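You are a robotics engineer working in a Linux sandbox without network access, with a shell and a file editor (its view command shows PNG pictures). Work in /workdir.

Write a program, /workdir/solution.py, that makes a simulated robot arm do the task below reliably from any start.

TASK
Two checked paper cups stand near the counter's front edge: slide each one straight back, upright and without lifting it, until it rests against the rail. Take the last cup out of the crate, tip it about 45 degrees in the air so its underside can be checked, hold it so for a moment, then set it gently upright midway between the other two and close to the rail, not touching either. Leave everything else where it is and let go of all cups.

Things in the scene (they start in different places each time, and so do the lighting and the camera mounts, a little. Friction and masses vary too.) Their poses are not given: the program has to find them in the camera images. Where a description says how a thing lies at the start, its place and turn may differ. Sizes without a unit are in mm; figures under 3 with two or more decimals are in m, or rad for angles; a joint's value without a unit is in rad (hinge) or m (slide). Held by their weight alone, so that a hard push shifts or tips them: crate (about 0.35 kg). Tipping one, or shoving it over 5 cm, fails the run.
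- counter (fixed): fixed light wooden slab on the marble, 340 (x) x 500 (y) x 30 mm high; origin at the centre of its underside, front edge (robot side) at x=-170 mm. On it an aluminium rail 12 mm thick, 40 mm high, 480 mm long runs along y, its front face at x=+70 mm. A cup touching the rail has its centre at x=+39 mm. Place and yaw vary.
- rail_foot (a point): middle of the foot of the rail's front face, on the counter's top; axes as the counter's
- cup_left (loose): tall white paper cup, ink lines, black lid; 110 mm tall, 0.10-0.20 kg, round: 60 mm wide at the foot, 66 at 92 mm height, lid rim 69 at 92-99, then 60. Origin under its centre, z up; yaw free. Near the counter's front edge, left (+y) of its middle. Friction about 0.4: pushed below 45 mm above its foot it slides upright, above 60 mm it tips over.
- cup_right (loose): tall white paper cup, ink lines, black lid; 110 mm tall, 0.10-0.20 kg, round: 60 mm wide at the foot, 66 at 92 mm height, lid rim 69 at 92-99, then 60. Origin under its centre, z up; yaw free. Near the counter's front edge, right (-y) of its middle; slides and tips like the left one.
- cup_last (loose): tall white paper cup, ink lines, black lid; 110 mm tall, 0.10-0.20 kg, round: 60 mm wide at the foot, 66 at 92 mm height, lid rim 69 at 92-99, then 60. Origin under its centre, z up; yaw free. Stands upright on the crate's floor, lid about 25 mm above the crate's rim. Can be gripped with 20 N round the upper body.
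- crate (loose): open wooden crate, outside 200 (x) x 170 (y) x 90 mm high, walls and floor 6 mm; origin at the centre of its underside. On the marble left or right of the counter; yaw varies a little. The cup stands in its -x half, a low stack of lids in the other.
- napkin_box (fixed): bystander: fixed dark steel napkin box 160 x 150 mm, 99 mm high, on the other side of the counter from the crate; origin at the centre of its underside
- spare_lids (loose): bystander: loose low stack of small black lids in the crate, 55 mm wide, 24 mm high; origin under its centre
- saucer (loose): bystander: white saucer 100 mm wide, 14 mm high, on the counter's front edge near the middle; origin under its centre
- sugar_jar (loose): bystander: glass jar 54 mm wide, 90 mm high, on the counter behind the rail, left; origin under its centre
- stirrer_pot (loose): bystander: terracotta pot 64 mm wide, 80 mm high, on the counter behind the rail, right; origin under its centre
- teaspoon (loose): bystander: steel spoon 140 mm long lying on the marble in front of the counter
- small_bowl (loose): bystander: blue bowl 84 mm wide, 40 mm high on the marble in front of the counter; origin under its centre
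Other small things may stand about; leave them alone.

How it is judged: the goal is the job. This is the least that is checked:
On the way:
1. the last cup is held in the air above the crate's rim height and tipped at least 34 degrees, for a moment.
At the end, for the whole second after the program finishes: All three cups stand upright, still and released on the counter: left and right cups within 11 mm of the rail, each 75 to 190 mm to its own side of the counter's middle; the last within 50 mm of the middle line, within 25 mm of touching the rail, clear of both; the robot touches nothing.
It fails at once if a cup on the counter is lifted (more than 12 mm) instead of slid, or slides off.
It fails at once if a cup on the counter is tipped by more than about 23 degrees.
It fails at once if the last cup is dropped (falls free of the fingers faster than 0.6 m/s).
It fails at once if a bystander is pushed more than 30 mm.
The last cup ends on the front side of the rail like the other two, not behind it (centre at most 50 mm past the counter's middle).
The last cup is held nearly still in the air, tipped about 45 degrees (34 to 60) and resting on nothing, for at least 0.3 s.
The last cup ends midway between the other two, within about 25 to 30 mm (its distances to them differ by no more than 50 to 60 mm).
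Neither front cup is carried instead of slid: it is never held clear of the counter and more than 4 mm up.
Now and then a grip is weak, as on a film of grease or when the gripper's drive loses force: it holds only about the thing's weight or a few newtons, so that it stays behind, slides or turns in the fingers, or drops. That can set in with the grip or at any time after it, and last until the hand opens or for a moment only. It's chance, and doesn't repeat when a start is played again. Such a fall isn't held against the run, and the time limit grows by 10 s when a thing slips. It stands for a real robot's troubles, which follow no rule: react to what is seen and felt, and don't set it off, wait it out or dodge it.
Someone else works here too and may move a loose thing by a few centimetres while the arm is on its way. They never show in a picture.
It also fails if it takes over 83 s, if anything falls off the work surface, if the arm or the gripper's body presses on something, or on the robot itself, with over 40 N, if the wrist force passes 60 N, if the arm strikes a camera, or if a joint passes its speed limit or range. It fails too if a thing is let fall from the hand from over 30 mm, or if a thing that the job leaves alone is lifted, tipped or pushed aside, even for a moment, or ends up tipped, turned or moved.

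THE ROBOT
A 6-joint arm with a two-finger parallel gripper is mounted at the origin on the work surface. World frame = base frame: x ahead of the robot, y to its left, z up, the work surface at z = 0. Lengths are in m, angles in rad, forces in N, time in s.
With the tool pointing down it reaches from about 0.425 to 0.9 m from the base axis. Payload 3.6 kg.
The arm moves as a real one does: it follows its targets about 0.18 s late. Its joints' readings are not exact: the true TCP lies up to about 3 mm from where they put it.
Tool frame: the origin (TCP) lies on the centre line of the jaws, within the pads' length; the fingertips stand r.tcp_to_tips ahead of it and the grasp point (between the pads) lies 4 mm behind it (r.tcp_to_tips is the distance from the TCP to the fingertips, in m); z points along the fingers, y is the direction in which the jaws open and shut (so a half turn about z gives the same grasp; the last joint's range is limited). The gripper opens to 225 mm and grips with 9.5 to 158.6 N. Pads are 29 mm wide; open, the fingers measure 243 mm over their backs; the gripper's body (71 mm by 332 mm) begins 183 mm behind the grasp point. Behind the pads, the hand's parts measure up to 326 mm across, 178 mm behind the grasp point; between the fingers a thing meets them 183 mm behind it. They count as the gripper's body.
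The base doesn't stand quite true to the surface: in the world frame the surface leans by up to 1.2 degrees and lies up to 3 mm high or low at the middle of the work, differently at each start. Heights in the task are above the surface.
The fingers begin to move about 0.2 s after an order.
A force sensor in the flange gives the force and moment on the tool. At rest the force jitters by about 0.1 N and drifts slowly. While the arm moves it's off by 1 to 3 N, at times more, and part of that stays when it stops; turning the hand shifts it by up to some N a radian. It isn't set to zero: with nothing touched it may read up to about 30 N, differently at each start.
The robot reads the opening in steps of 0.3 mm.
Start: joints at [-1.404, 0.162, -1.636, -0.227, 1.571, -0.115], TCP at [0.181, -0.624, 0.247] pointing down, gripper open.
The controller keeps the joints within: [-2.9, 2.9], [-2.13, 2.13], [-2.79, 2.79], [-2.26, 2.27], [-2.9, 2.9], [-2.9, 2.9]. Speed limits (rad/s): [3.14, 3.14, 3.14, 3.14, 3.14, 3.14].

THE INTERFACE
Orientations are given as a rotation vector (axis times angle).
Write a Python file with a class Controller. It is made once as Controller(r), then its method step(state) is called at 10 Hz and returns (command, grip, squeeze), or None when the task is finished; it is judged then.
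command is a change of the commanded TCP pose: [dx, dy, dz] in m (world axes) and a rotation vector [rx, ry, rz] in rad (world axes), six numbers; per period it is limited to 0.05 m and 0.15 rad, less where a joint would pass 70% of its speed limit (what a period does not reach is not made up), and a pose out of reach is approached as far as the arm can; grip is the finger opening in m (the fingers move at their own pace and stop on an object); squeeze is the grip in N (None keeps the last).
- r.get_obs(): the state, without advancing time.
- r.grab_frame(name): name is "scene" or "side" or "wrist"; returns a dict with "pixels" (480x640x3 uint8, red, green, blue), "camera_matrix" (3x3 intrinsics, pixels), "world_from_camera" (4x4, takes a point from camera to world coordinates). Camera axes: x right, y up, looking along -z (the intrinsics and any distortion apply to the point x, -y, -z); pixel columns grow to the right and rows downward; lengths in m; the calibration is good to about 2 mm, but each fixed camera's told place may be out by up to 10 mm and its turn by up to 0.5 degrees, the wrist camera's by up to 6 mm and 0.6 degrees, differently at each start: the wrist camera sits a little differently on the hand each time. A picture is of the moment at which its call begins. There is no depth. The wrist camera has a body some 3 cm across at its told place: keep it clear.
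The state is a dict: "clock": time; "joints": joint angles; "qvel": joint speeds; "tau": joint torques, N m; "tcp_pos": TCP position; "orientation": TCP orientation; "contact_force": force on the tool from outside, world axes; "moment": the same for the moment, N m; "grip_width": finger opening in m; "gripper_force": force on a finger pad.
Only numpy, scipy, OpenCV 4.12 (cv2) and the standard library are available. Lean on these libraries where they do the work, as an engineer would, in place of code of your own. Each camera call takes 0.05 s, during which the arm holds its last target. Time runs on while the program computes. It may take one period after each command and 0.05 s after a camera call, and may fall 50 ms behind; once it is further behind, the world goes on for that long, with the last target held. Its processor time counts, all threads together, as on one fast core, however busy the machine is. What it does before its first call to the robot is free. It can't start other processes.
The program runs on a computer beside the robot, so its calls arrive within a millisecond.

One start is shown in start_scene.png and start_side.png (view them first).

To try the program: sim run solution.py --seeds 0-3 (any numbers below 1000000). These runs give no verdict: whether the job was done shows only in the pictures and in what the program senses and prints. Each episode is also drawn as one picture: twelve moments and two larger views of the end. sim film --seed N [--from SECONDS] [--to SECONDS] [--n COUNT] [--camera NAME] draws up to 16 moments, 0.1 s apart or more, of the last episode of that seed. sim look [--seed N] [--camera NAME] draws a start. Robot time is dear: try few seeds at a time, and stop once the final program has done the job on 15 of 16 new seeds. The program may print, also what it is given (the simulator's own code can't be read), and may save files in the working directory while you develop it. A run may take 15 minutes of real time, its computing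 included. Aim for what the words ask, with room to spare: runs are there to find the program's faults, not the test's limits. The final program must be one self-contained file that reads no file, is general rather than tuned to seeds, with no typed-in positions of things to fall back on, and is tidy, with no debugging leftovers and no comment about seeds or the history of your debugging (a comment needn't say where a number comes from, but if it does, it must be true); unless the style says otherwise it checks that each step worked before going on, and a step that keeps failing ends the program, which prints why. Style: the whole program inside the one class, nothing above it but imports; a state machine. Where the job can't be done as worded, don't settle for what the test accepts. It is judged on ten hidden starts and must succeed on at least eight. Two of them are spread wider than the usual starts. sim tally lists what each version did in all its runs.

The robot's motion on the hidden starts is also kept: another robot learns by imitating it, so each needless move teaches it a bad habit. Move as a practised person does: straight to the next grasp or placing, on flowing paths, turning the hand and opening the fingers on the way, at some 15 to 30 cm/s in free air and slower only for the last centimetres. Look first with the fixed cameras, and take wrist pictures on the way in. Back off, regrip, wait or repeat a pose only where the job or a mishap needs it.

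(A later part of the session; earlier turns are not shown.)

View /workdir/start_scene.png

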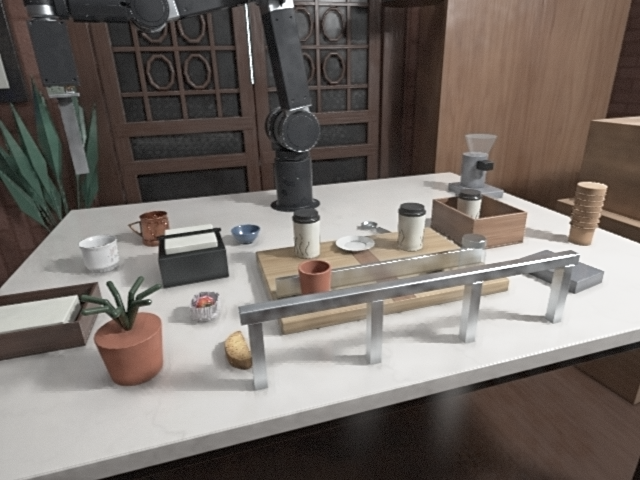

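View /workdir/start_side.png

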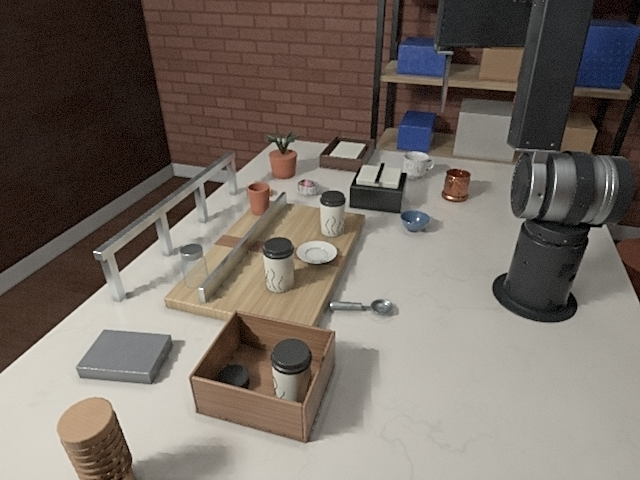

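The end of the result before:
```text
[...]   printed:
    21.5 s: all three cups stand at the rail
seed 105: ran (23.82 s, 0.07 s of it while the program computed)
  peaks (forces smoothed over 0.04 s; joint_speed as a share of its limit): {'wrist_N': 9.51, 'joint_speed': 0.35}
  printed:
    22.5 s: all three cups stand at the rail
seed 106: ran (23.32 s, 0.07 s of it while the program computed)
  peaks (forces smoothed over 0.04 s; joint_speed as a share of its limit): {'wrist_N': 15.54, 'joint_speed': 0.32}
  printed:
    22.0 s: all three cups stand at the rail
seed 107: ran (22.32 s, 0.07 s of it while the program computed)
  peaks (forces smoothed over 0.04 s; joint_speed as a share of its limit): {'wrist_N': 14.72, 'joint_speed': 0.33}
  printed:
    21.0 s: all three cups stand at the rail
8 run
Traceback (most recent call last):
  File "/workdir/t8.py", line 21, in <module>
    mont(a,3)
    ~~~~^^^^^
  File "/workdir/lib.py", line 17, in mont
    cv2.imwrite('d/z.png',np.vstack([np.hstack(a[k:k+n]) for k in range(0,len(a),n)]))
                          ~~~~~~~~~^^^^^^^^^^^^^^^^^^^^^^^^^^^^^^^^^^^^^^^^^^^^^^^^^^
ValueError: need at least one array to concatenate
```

```bash
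cd /workdir; cat > ends.py <<'E'
import cv2,glob,sys,numpy as np
a=[cv2.imread(sorted(glob.glob(f'pics/film_*_{s}.png'))[-1]) for s in sys.argv[1:]]
a=[np.hstack([x[675:1035,:600],x[725:1085,680:1060]]) for x in a]
cv2.imwrite('d/z.png',np.vstack([np.hstack(a[k:k+2]) for k in range(0,len(a),2)]))
E
python3 ends.py 100 101 102 103 104 105 106 107; sed -n 60,560p solution.py
```

View /workdir/d/z.png

```text
    FAST, NEAR, CREEP = 0.28, 0.16, 0.010
    ACCELERATION = 0.6
    LEVER = 0.2                     # a turn of 1 rad counts as this much travel

    def __init__(self, r):
        self.r = r
        self.tips = r.tcp_to_tips
        self.state, self.since, self.leg = "survey", 0.0, 0
        self.failures = {}
        self.obs = self.tare = None
        self.pos = self.rot = self.aim = None       # commanded pose, and where it is heading
        self.velocity, self.recall, self.period = np.zeros(6), np.zeros(3), 0.1
        self.grip, self.squeeze = self.FORK, self.SQUEEZE
        self.lead_in = []           # legs that take the hand clear before the next route
        self.mount = None           # wrist camera in the tool frame
        self.looked = self.seen = -np.inf
        self.counter = self.crate = None            # x, y, z of the top, and yaw
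        self.counter_refined = False
        self.cups = [None] * 3
        self.stops = {}             # where each front cup was felt to meet the rail
        self.job = None             # the cup being worked on
        self.fork = self.lane = None
        self.grasp = None           # the hand's turn and its height above the cup's foot
        self.held = None            # centre of the held cup's rim in the tool frame
        self.pitches = []           # last sightings of its turn about the jaws' axis
        self.slid = 0.0
        self.shown = False
        self.target = None          # where the TCP creeps to in set_down
        self.after_release = None
        self.lost = None            # where a dropped cup is looked for
        self.fallen = None          # the hand's yaw and lean for a cup lying on its side

    def step(self, state):
        self.obs, self.aim, self.period = state, None, 0.1
        if self.pos is None:
            self.pos, self.rot = state["tcp_pos"].copy(), Rotation.from_rotvec(state["orientation"])
        previous = None
        while self.state not in (previous, "done"):
            previous = self.state
            getattr(self, self.state)()
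        if self.state == "done":
            return None
        return self.advance(), self.grip, self.squeeze

    def enter(self, state):
        self.state, self.since, self.leg = state, self.obs["clock"], 0
        self.tare = self.obs["contact_force"]

    def retry(self, why, state):
        """Goes on with state, unless the same thing has gone wrong too often."""
        self.failures[why] = self.failures.get(why, 0) + 1
        giving_up = self.failures[why] > self.RETRIES
        print(f"{self.obs['clock']:.1f} s: {why}" + ("; giving up" if giving_up else ""))
        self.enter("done" if giving_up else state)

    @property
    def elapsed(self):
        return self.obs["clock"] - self.since

    @property
    def force(self):
        """Change of the force on the tool since the state began."""
        return self.obs["contact_force"] - self.tare

    @property
    def upright(self):
        """Whether the hand points nearly straight down."""
        return self.tool_pose(self.obs)[2, 2] < -0.94

    # ------------------------------------------------------------------ states: planning

    def survey(self):
        """Finds the counter and the three cups with the side camera, asking the scene camera if in doubt."""
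        if self.mount is None:
            self.mount = self.calibrate_wrist(self.r.grab_frame("wrist"))
        view = self.make_view(self.r.grab_frame("side"))
        height = self.COUNTER[2]
        self.counter, score = self.find_slab(view, self.COUNTER, np.array([0.6, 0, height / 2]),
                                             (0.2, 0.28), np.radians(np.arange(-21, 22, 3)))
        self.counter[2] = height
        finds = self.find_cups(view)
        if min(find[1] for find in finds) < 0.5:
            others = self.find_cups(self.make_view(self.r.grab_frame("scene")))
            finds = [find if find[1] > min(other[1], 0.5) else other for find, other in zip(finds, others)]
        self.cups, scores = map(list, zip(*finds))
        if min(score, *scores) < 0.2:
            self.retry("the counter or a cup is not to be seen", "survey")
        else:
            self.enter("choose")

    def choose(self):
        """Picks the first part of the job that is still undone."""
        self.seen = -np.inf
        undone = [i for i in (self.RIGHT, self.LEFT) if not self.at_rail(i)]
        if undone:
            self.job = undone[0]
            self.enter("reach_fork")
        elif not (self.shown and self.in_place()):
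            self.job, self.grasp = self.LAST, (self.hand(self.yaw), self.GRASP_HEIGHT)
            self.enter("reach_grasp")
        else:
            print(f"{self.obs['clock']:.1f} s: all three cups stand at the rail")
            self.enter("done")

    # ------------------------------------------------------------------ states: sliding

    def reach_fork(self):
        """Brings the fork down behind a front cup, watching the cup on the way."""
        moved = self.track()
        cup = self.cups[self.job]
        behind = cup - 0.068 * self.back + self.FORK_HEIGHT * self.UP
        self.fork = self.hand(self.yaw, np.interp(np.linalg.norm(behind[:2]), *self.FORK_LEAN))
        self.lane = np.clip(abs(self.in_counter(cup)[1]), 0.095, 0.17) * (1 if self.job == self.LEFT else -1)
        if self.leg >= len(self.lead_in):
            self.grip = self.FORK
        self.approach([(cup - 0.075 * self.back + 0.165 * self.UP, self.fork, self.FAST, 0.05),
                       (behind, self.fork, 0.2, 0.014)], moved, "push")

    def push(self):
        """Slides the cup back to just short of the rail."""
        if np.linalg.norm(self.force) > 12:
            self.cups[self.job] = self.in_fork()
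            self.back_out("the cup is blocked on its way to the rail")
        elif self.follow([(self.fork_at(-0.004), self.fork, 0.14, 0.001)]):
            self.enter("feel_rail")

    def feel_rail(self):
        """Creeps on until the cup is felt to rest against the rail."""
        if self.obs["gripper_force"] > 1.8 or self.force @ self.back < -6:
            self.cups[self.job] = self.stops[self.job] = self.in_fork()
            self.halt()
            self.enter("leave_cup")
        elif self.follow([(self.fork_at(0.016), self.fork, self.CREEP, 0.0)]):
            self.cups[self.job] = self.in_fork()
            self.back_out("the cup did not meet the rail")

    def leave_cup(self):
        """Draws the fork back and checks that the cup stays at the rail."""
        clear = self.stops[self.job] - 0.085 * self.back + 0.05 * self.UP
        self.follow([(clear, self.fork, self.NEAR, 0.0)])
        if self.elapsed > 0.35:
            self.lead_in = [(clear + 0.04 * self.UP, self.fork, self.FAST, 0.04)]
            self.locate(self.look(), self.job)
            if self.at_rail(self.job):
                self.enter("choose")
            else:
                self.retry("the cup did not stay at the rail", "choose")

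    # ------------------------------------------------------------------ states: carrying

    def reach_grasp(self):
        """Brings the open fingers down round the last cup, watching it on the way."""
        moved = self.track()
        cup, (turn, height) = self.cups[self.LAST], self.grasp
        if self.leg >= len(self.lead_in):
            self.grip, self.squeeze = self.OPENING, self.SQUEEZE
        self.approach([(np.r_[cup[:2], self.level + 0.17], turn, self.FAST, 0.035),
                       (cup + 0.125 * self.UP, turn, self.NEAR, 0.015),
                       (cup + height * self.UP, turn, self.NEAR, 0.001)], moved, "close")

    def close(self):
        """Grips the cup and notes how it sits in the hand."""
        if self.gripped():
            tool = self.tool_pose(self.obs)
            rim = self.cups[self.LAST] + self.RIM_HEIGHT * self.UP
            self.held = (rim - tool[:3, 3]) @ tool[:3, :3] * [1, 0, 1]
            self.pitches, self.slid = [0.0] * 3, 0.0
            self.enter("lift")
        elif self.elapsed > 1.3:
            self.grip = self.OPENING
            self.back_out("the fingers did not close on the cup")

    def lift(self):
        """Raises the cup until its foot is clear of the crate's rim."""
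        top = np.r_[self.cups[self.LAST][:2], self.carry_height]
        if not self.slipped(0.2) and self.follow([self.foot_at(top, self.grasp[0], 0.2, 0.025)]):
            if self.shown:
                self.plan_lowering()
            self.enter("lower" if self.shown else "tip")

    def tip(self):
        """Carries the cup over the counter, tipping it sideways so that it lies on one pad."""
        if not self.slipped() and self.follow([self.show_leg(self.TILT, 0.0)]):
            self.enter("show")

    def show(self):
        """Holds the tipped cup still."""
        if self.slipped():
            return
        self.follow([self.show_leg(self.TILT, 0.0)])
        if self.elapsed > 0.95:
            axis = self.tool_pose(self.obs)[:3, :3] @ (self.held_foot() - self.held) / self.RIM_HEIGHT
            self.shown = abs(np.arccos(-axis[2]) - self.TILT) < 0.15
            self.plan_lowering()
            if self.shown:
                self.enter("lower")
            else:
                self.retry("the cup was not tipped as far as asked", "lower")

    def lower(self):
        """Rights the cup and brings it to just above its place, passing well clear of the rail."""
        if self.slipped():
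            return
        place, turn = self.midway(), self.hand(self.yaw)
        route = [self.foot_at(place - 0.03 * self.back + 0.055 * self.UP, turn, 0.22, 0.018),
                 self.foot_at(place + 0.022 * self.UP, turn, 0.1, 0.007),
                 self.foot_at(place + 0.004 * self.UP, turn, 0.06, 0.001)]
        if self.landed(place[2]):
            self.cups[self.LAST], self.grasp = place, (turn, self.GRASP_HEIGHT)
            self.let_go("withdraw")
        elif np.linalg.norm(self.force) > 15 and self.elapsed > 0.4:
            self.halt(0.002 * self.UP)
            self.measure_hold(self.look())
            self.lead_in = [(self.pos + 0.03 * self.UP - 0.01 * self.back, self.rot, 0.1, 0.005)]
            self.retry("the cup met something on its way down", "lower")
        elif self.follow(self.lead_in + route):
            self.cups[self.LAST], self.grasp = place, (turn, self.GRASP_HEIGHT)
            self.begin_set_down("withdraw")

    def set_down(self):
        """Creeps down until the cup is felt to rest."""
        if self.follow([(self.target, self.rot, self.CREEP, 0.0)]) or self.force[2] > 4.5:
            self.halt(0.001 * self.UP)
            self.enter("release")

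    def release(self):
        self.grip, self.lead_in = self.OPENING, []
        if self.obs["grip_width"] > 0.078:
            self.enter(self.after_release)
        elif self.elapsed > 1.5:
            self.retry("the fingers do not open", "release")

    def withdraw(self):
        """Lifts the hand clear and checks all three cups."""
        if self.follow([(self.cups[self.LAST] + 0.165 * self.UP, self.rot, 0.2, 0.0)]):
            view = self.look()
            found = [self.locate(view, i) for i in range(3)]
            if not found[self.LAST]:
                self.lose("the last cup does not stand where it was put", self.cups[self.LAST])
            elif self.at_rail(self.RIGHT) and self.at_rail(self.LEFT) and self.in_place():
                self.enter("choose")
            else:
                self.retry("a cup stands off its place", "choose")

    # ------------------------------------------------------------------ states: after a mishap

    def put_down(self):
        """Sets a slipping cup upright on the nearest free place, to take it again."""
        if self.slipped(0.2):
            return
        spot, turn = self.cups[self.LAST], self.grasp[0]
        if self.landed(spot[2]) or self.force[2] > 15:
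            self.let_go("regrip")
        elif self.follow(self.lead_in + [self.foot_at(spot + 0.004 * self.UP, turn, 0.09, 0.001)]):
            self.begin_set_down("regrip")

    def regrip(self):
        """Takes the cup again where it was put down."""
        if self.elapsed == 0:
            self.squeeze, before = self.SQUEEZE, self.cups[self.LAST]
            if not self.locate(self.look(), self.LAST):
                self.lose("the last cup does not stand where it was put", before)
                return
            if np.linalg.norm((self.cups[self.LAST] - before)[:2]) > 0.01:
                self.back_out("the cup has moved")
                return
        if self.follow([(self.cups[self.LAST] + self.grasp[1] * self.UP, self.grasp[0], 0.1, 0.001)]):
            self.enter("close")

    def search(self):
        """Looks from above for the last cup, standing or lying, and waits for it to be still."""
        self.grip, self.squeeze = self.OPENING, self.SQUEEZE
        above = np.r_[(self.lost - 0.04 * self.back)[:2], self.level + 0.2]
        arrived = self.follow(self.lead_in + [(above, self.hand(self.yaw), 0.2, 0.0)])
        if not arrived or self.obs["clock"] < self.looked + 0.4:
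            return
        view = self.look()
        self.lead_in = []
        for height in (self.level, self.level - self.COUNTER[2] + self.WALL / 2):
            self.cups[self.LAST] = np.r_[self.lost[:2], height]
            if self.locate(view, self.LAST, (0.16, 0.25)):
                self.enter("choose")
                return
        middle, heading, score = self.find_fallen(self.without_others(view, self.LAST))
        still = np.linalg.norm(middle - self.lost) < 0.009
        if score < 0.45:
            self.lost = self.on_counter(-0.06, self.in_counter(self.lost)[1] / 2)
            self.retry("the last cup is neither standing nearby nor lying on the counter", "search")
        elif still:
            self.plan_righting(middle, heading)
        else:
            self.lost = middle
            if self.elapsed > 6:
                self.retry("the fallen cup does not come to rest", "search")

    def reach_fallen(self):
        """Brings the fingers down on both sides of the lying cup."""
        turn = self.hand(*self.fallen)
        if self.leg == 1 and np.linalg.norm(self.force) > 16:
            self.lose("the fingers met something beside the fallen cup", self.lost)
        elif self.follow([(self.lost + 0.115 * self.UP, turn, 0.22, 0.01),
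                          (self.lost + 0.004 * self.UP, turn, 0.07, 0.001)]):
            self.enter("grip_fallen")

    def grip_fallen(self):
        self.squeeze = self.FIRM
        if self.gripped():
            self.enter("right_fallen")
        elif self.elapsed > 1.3:
            self.lose("the fingers did not close on the fallen cup", self.lost)

    def right_fallen(self):
        """Stands the cup on a free part of the counter, or without a lean lays it there crosswise."""
        yaw, lean = self.fallen
        across = self.yaw + np.copysign(np.pi / 2, yaw - self.yaw)
        turn = self.hand(across, -lean)
        spot = self.on_counter(-0.08, np.copysign(0.15, self.in_counter(self.lost)[1]))
        spot[2] = self.level + (self.CUP_HEIGHT / 2 if lean else self.CUP_RADIUS) + 0.008
        if self.obs["grip_width"] < 0.05:
            self.lose("the cup has slipped out of the fingers", self.obs["tcp_pos"])
        elif self.follow([(self.lost + 0.08 * self.UP, self.hand(yaw, lean), 0.12, 0.02),
                          (spot + 0.04 * self.UP, turn, 0.2, 0.008), (spot, turn, 0.06, 0.001)]):
            self.lost = spot
            self.begin_set_down("leave_fallen")

    def leave_fallen(self):
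        """Draws the hand back along its fingers."""
        if self.follow([(self.lost + self.rot.apply([0, 0, -0.06]) + 0.07 * self.UP, self.rot, self.NEAR, 0.02)]):
            self.enter("search")

    # ------------------------------------------------------------------ watching and reacting

    def approach(self, route, moved, then):
        """Follows a route to a cup, but goes on from its first leg only with the cup in sight."""
        descending = self.leg > len(self.lead_in)
        low = self.obs["tcp_pos"][2] < self.cups[self.job][2] + self.CUP_HEIGHT + 0.015
        if not descending:
            self.tare = self.obs["contact_force"]
        if self.seen < self.since:
            arrived = self.follow(self.lead_in + [route[0][:3] + (0.0,)])
            if arrived and self.looked == self.obs["clock"]:
                self.lead_in = []
                self.retry("the cup is not to be seen from the wrist", "choose")
        elif descending and np.linalg.norm(self.force) > 12:
            self.back_out("the fingers met something on the way down")
        elif descending and low and moved > 0.012:
            self.back_out("the cup has moved")
        elif self.follow(self.lead_in + route):
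            self.enter(then)

    def back_out(self, why):
        """Draws the hand up, clear of the cups, and starts the step again."""
        self.halt()
        away = self.pos - 0.03 * self.back * (self.job != self.LAST)
        self.lead_in = [(away, self.rot, 0.1, 0.01),
                        (np.r_[away[:2], self.level + 0.165], self.rot, self.NEAR, 0.02)]
        self.retry(why, "choose")

    def lose(self, why, point):
        """Raises the hand and starts a search for the last cup near a point."""
        self.halt()
        self.lost = point
        self.lead_in = [(np.r_[self.pos[:2], max(self.pos[2], self.level + 0.15)], self.rot, self.NEAR, 0.02)]
        self.retry(why, "search")

    def track(self):
        """Now and then refreshes the place of the cup ahead; returns how far it has moved."""
        before = self.cups[self.job]
        offset = self.obs["tcp_pos"] - before
        if self.obs["clock"] < self.looked + 0.4 or np.linalg.norm(offset[:2]) > 0.2 or offset[2] < 0.07:
            return 0.0
        view = self.look()
        window = 0.15 if self.failures else 0.08
        if not self.locate(view, self.job, (window, window)):
            return 0.0
        self.seen = self.obs["clock"]
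        if offset[2] > 0.13 and self.job == self.LAST:
            self.plan_grasp(view)
        elif offset[2] > 0.13:
            self.refine_counter(view)
        return np.linalg.norm((self.cups[self.job] - before)[:2])

    def locate(self, view, index, half=(0.08, 0.08)):
        """Updates a standing cup's place from a wrist picture; returns whether it was seen."""
        view, before = self.without_others(view, index), self.cups[index]
        # A lid that mirrors a lamp is not dark, so it is looked for by its greyness, but only close by.
        close = 0.045 if np.linalg.norm((view["pose"][:3, 3] - before)[:2]) < 0.11 else 0.012
        found = False
        for cue, window, least in (("lid", half, 0.4), ("glaring_lid", (close, close), 0.22)):
            guess, score = self.find_cup(view, before, window, cue)
            far = np.linalg.norm(guess - before) > 0.055
            if score > (0.57 if far else least):
                place, share = self.fit_cup(view, guess)
                if share > 0.6 and abs(place[2] - guess[2]) < 0.022:
                    self.cups[index], found = place, True
                    if not far:
                        break
        return found

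    def refine_counter(self, view):
        rough = self.counter
        if not self.counter_refined:
            centre = np.r_[rough[:2], self.cups[self.job][2]]
            rough, _ = self.find_slab(view, self.COUNTER, centre, (0.05, 0.06),
                                      self.yaw + np.radians([-4, -2, 0, 2, 4]))
        pose, share = self.fit_slab(view, self.COUNTER, rough, (12, 6, 3))
        if share > 0.55:
            self.counter, self.counter_refined = pose, True

    def plan_grasp(self, view):
        """Turns the jaws so that the fingers pass what is round the cup, or else grips above it."""
        cup, yaw = self.cups[self.LAST], self.yaw
        in_crate = abs(self.in_counter(cup)[1]) > self.COUNTER[1] / 2
        if in_crate:
            centre = cup + 0.03 * self.back + (self.CRATE[2] - self.WALL) * self.UP
            rough, _ = self.find_slab(view, self.CRATE, centre, (0.06, 0.06),
                                      yaw + np.radians(np.arange(-24, 25, 6)), 0.006)
            crate, share = self.fit_slab(view, self.CRATE, rough, (8, 3))
            if share < 0.55:
                return
            self.crate, yaw = crate, crate[3]
        x, y = self.PAD_WIDTH / 2, self.OPENING / 2 + self.FINGER
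        backs = np.array([[a, b, 0] for a in (-x, 0, x) for b in (-y, y)])
        for angle in sorted(np.radians(np.arange(-90, 91, 10)), key=abs):
            points = cup + self.turn(yaw + angle).apply(backs)
            if in_crate:
                reach = np.abs(self.turn(-yaw).apply(points - self.crate[:3]))[:, :2]
                clear = np.all(reach < np.array(self.CRATE[:2]) / 2 - self.WALL - 0.002)
            else:
                gaps = np.linalg.norm((points[:, None] - self.cups[:2])[..., :2], axis=2)
                clear = gaps.min() > self.CUP_RADIUS + 0.006 and self.in_counter(points)[:, 0].max() < self.RAIL
            if clear:
                self.grasp = (self.hand(yaw + angle), self.GRASP_HEIGHT)
                return
        self.grasp = (self.hand(yaw), self.CRATE[2] - self.WALL + self.tips + 0.002)

    def plan_lowering(self):
        """Keeps a cup that comes from the side high and in front of the other two."""
        from_side = abs(self.in_counter(self.foot_now())[1]) > 0.2
        self.lead_in = [self.show_leg(0.0, 0.03)] if from_side else []

    def plan_righting(self, middle, heading):
        """Leans the hand towards the lying cup's lid, unless that is towards the base, out of reach."""
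        self.lost = middle
        outward = np.cos(heading - np.arctan2(middle[1], middle[0]))
        lean = -np.pi / 4 if outward > -0.4 else 0.0
        off = np.angle(np.exp(1j * (heading - self.yaw)))
        if abs(off) > np.pi / 2:
            off, lean = off - np.copysign(np.pi, off), -lean
        self.fallen = (self.yaw + off, lean)
        self.retry("the last cup lies on its side", "reach_fallen")

    def begin_set_down(self, then):
        self.target, self.after_release = self.pos - 0.018 * self.UP, then
        self.enter("set_down")

    def gripped(self):
        """Closes the fingers; returns whether they have settled on something as wide as a cup."""
        self.grip = 0.04
        firm = self.obs["gripper_force"] > 0.5 * self.squeeze
        return 0.058 < self.obs["grip_width"] < 0.073 and (firm or self.elapsed > 0.8)

    def slipped(self, interval=0.4):
        """Watches the held cup and reacts if it slips; returns whether the state has changed."""
        if self.obs["grip_width"] < 0.055:
            self.lose("the cup has slipped out of the fingers", self.foot_now())
            return True
        doubtful = self.obs["gripper_force"] < 0.7 * self.SQUEEZE or self.slid > 0.008
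        # A firm grip could drive the cup hard on to the counter, so it ends before the last descent.
        landing = self.state in ("lower", "put_down") and self.upright
        self.squeeze = self.FIRM if doubtful and not landing else self.SQUEEZE
        interval = 0.2 if doubtful else interval
        if self.obs["clock"] >= self.looked + interval:
            view = self.look()
            self.measure_hold(view)
            if self.state == "lower" and self.upright:
                self.check_neighbours(view)
        holding = self.slid < 0.018 and self.obs["gripper_force"] > 0.2 * self.SQUEEZE
        if holding or self.state in ("lower", "put_down"):
            return False
        if self.state == "lift":
            self.halt()
            self.lead_in = []
        else:
            self.plan_lowering()
            spot = np.r_[self.show_place()[:2], self.level]
            self.cups[self.LAST], self.grasp = spot, (self.hand(self.yaw), self.GRASP_HEIGHT)
            self.lead_in.append(self.foot_at(spot + 0.025 * self.UP, self.grasp[0], self.FAST, 0.012))
        self.retry("the cup is slipping in the fingers", "put_down")
        return True

    def landed(self, height):
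        """Whether the held cup has slid down, upright, on to a surface at the given height."""
        return self.upright and self.slid > 0.01 and self.foot_now()[2] < height + 0.004

    def let_go(self, then):
        self.halt(0.002 * self.UP)
        self.cups[self.LAST] = np.r_[self.foot_now()[:2], self.cups[self.LAST][2]]
        self.after_release = then
        self.enter("release")
```

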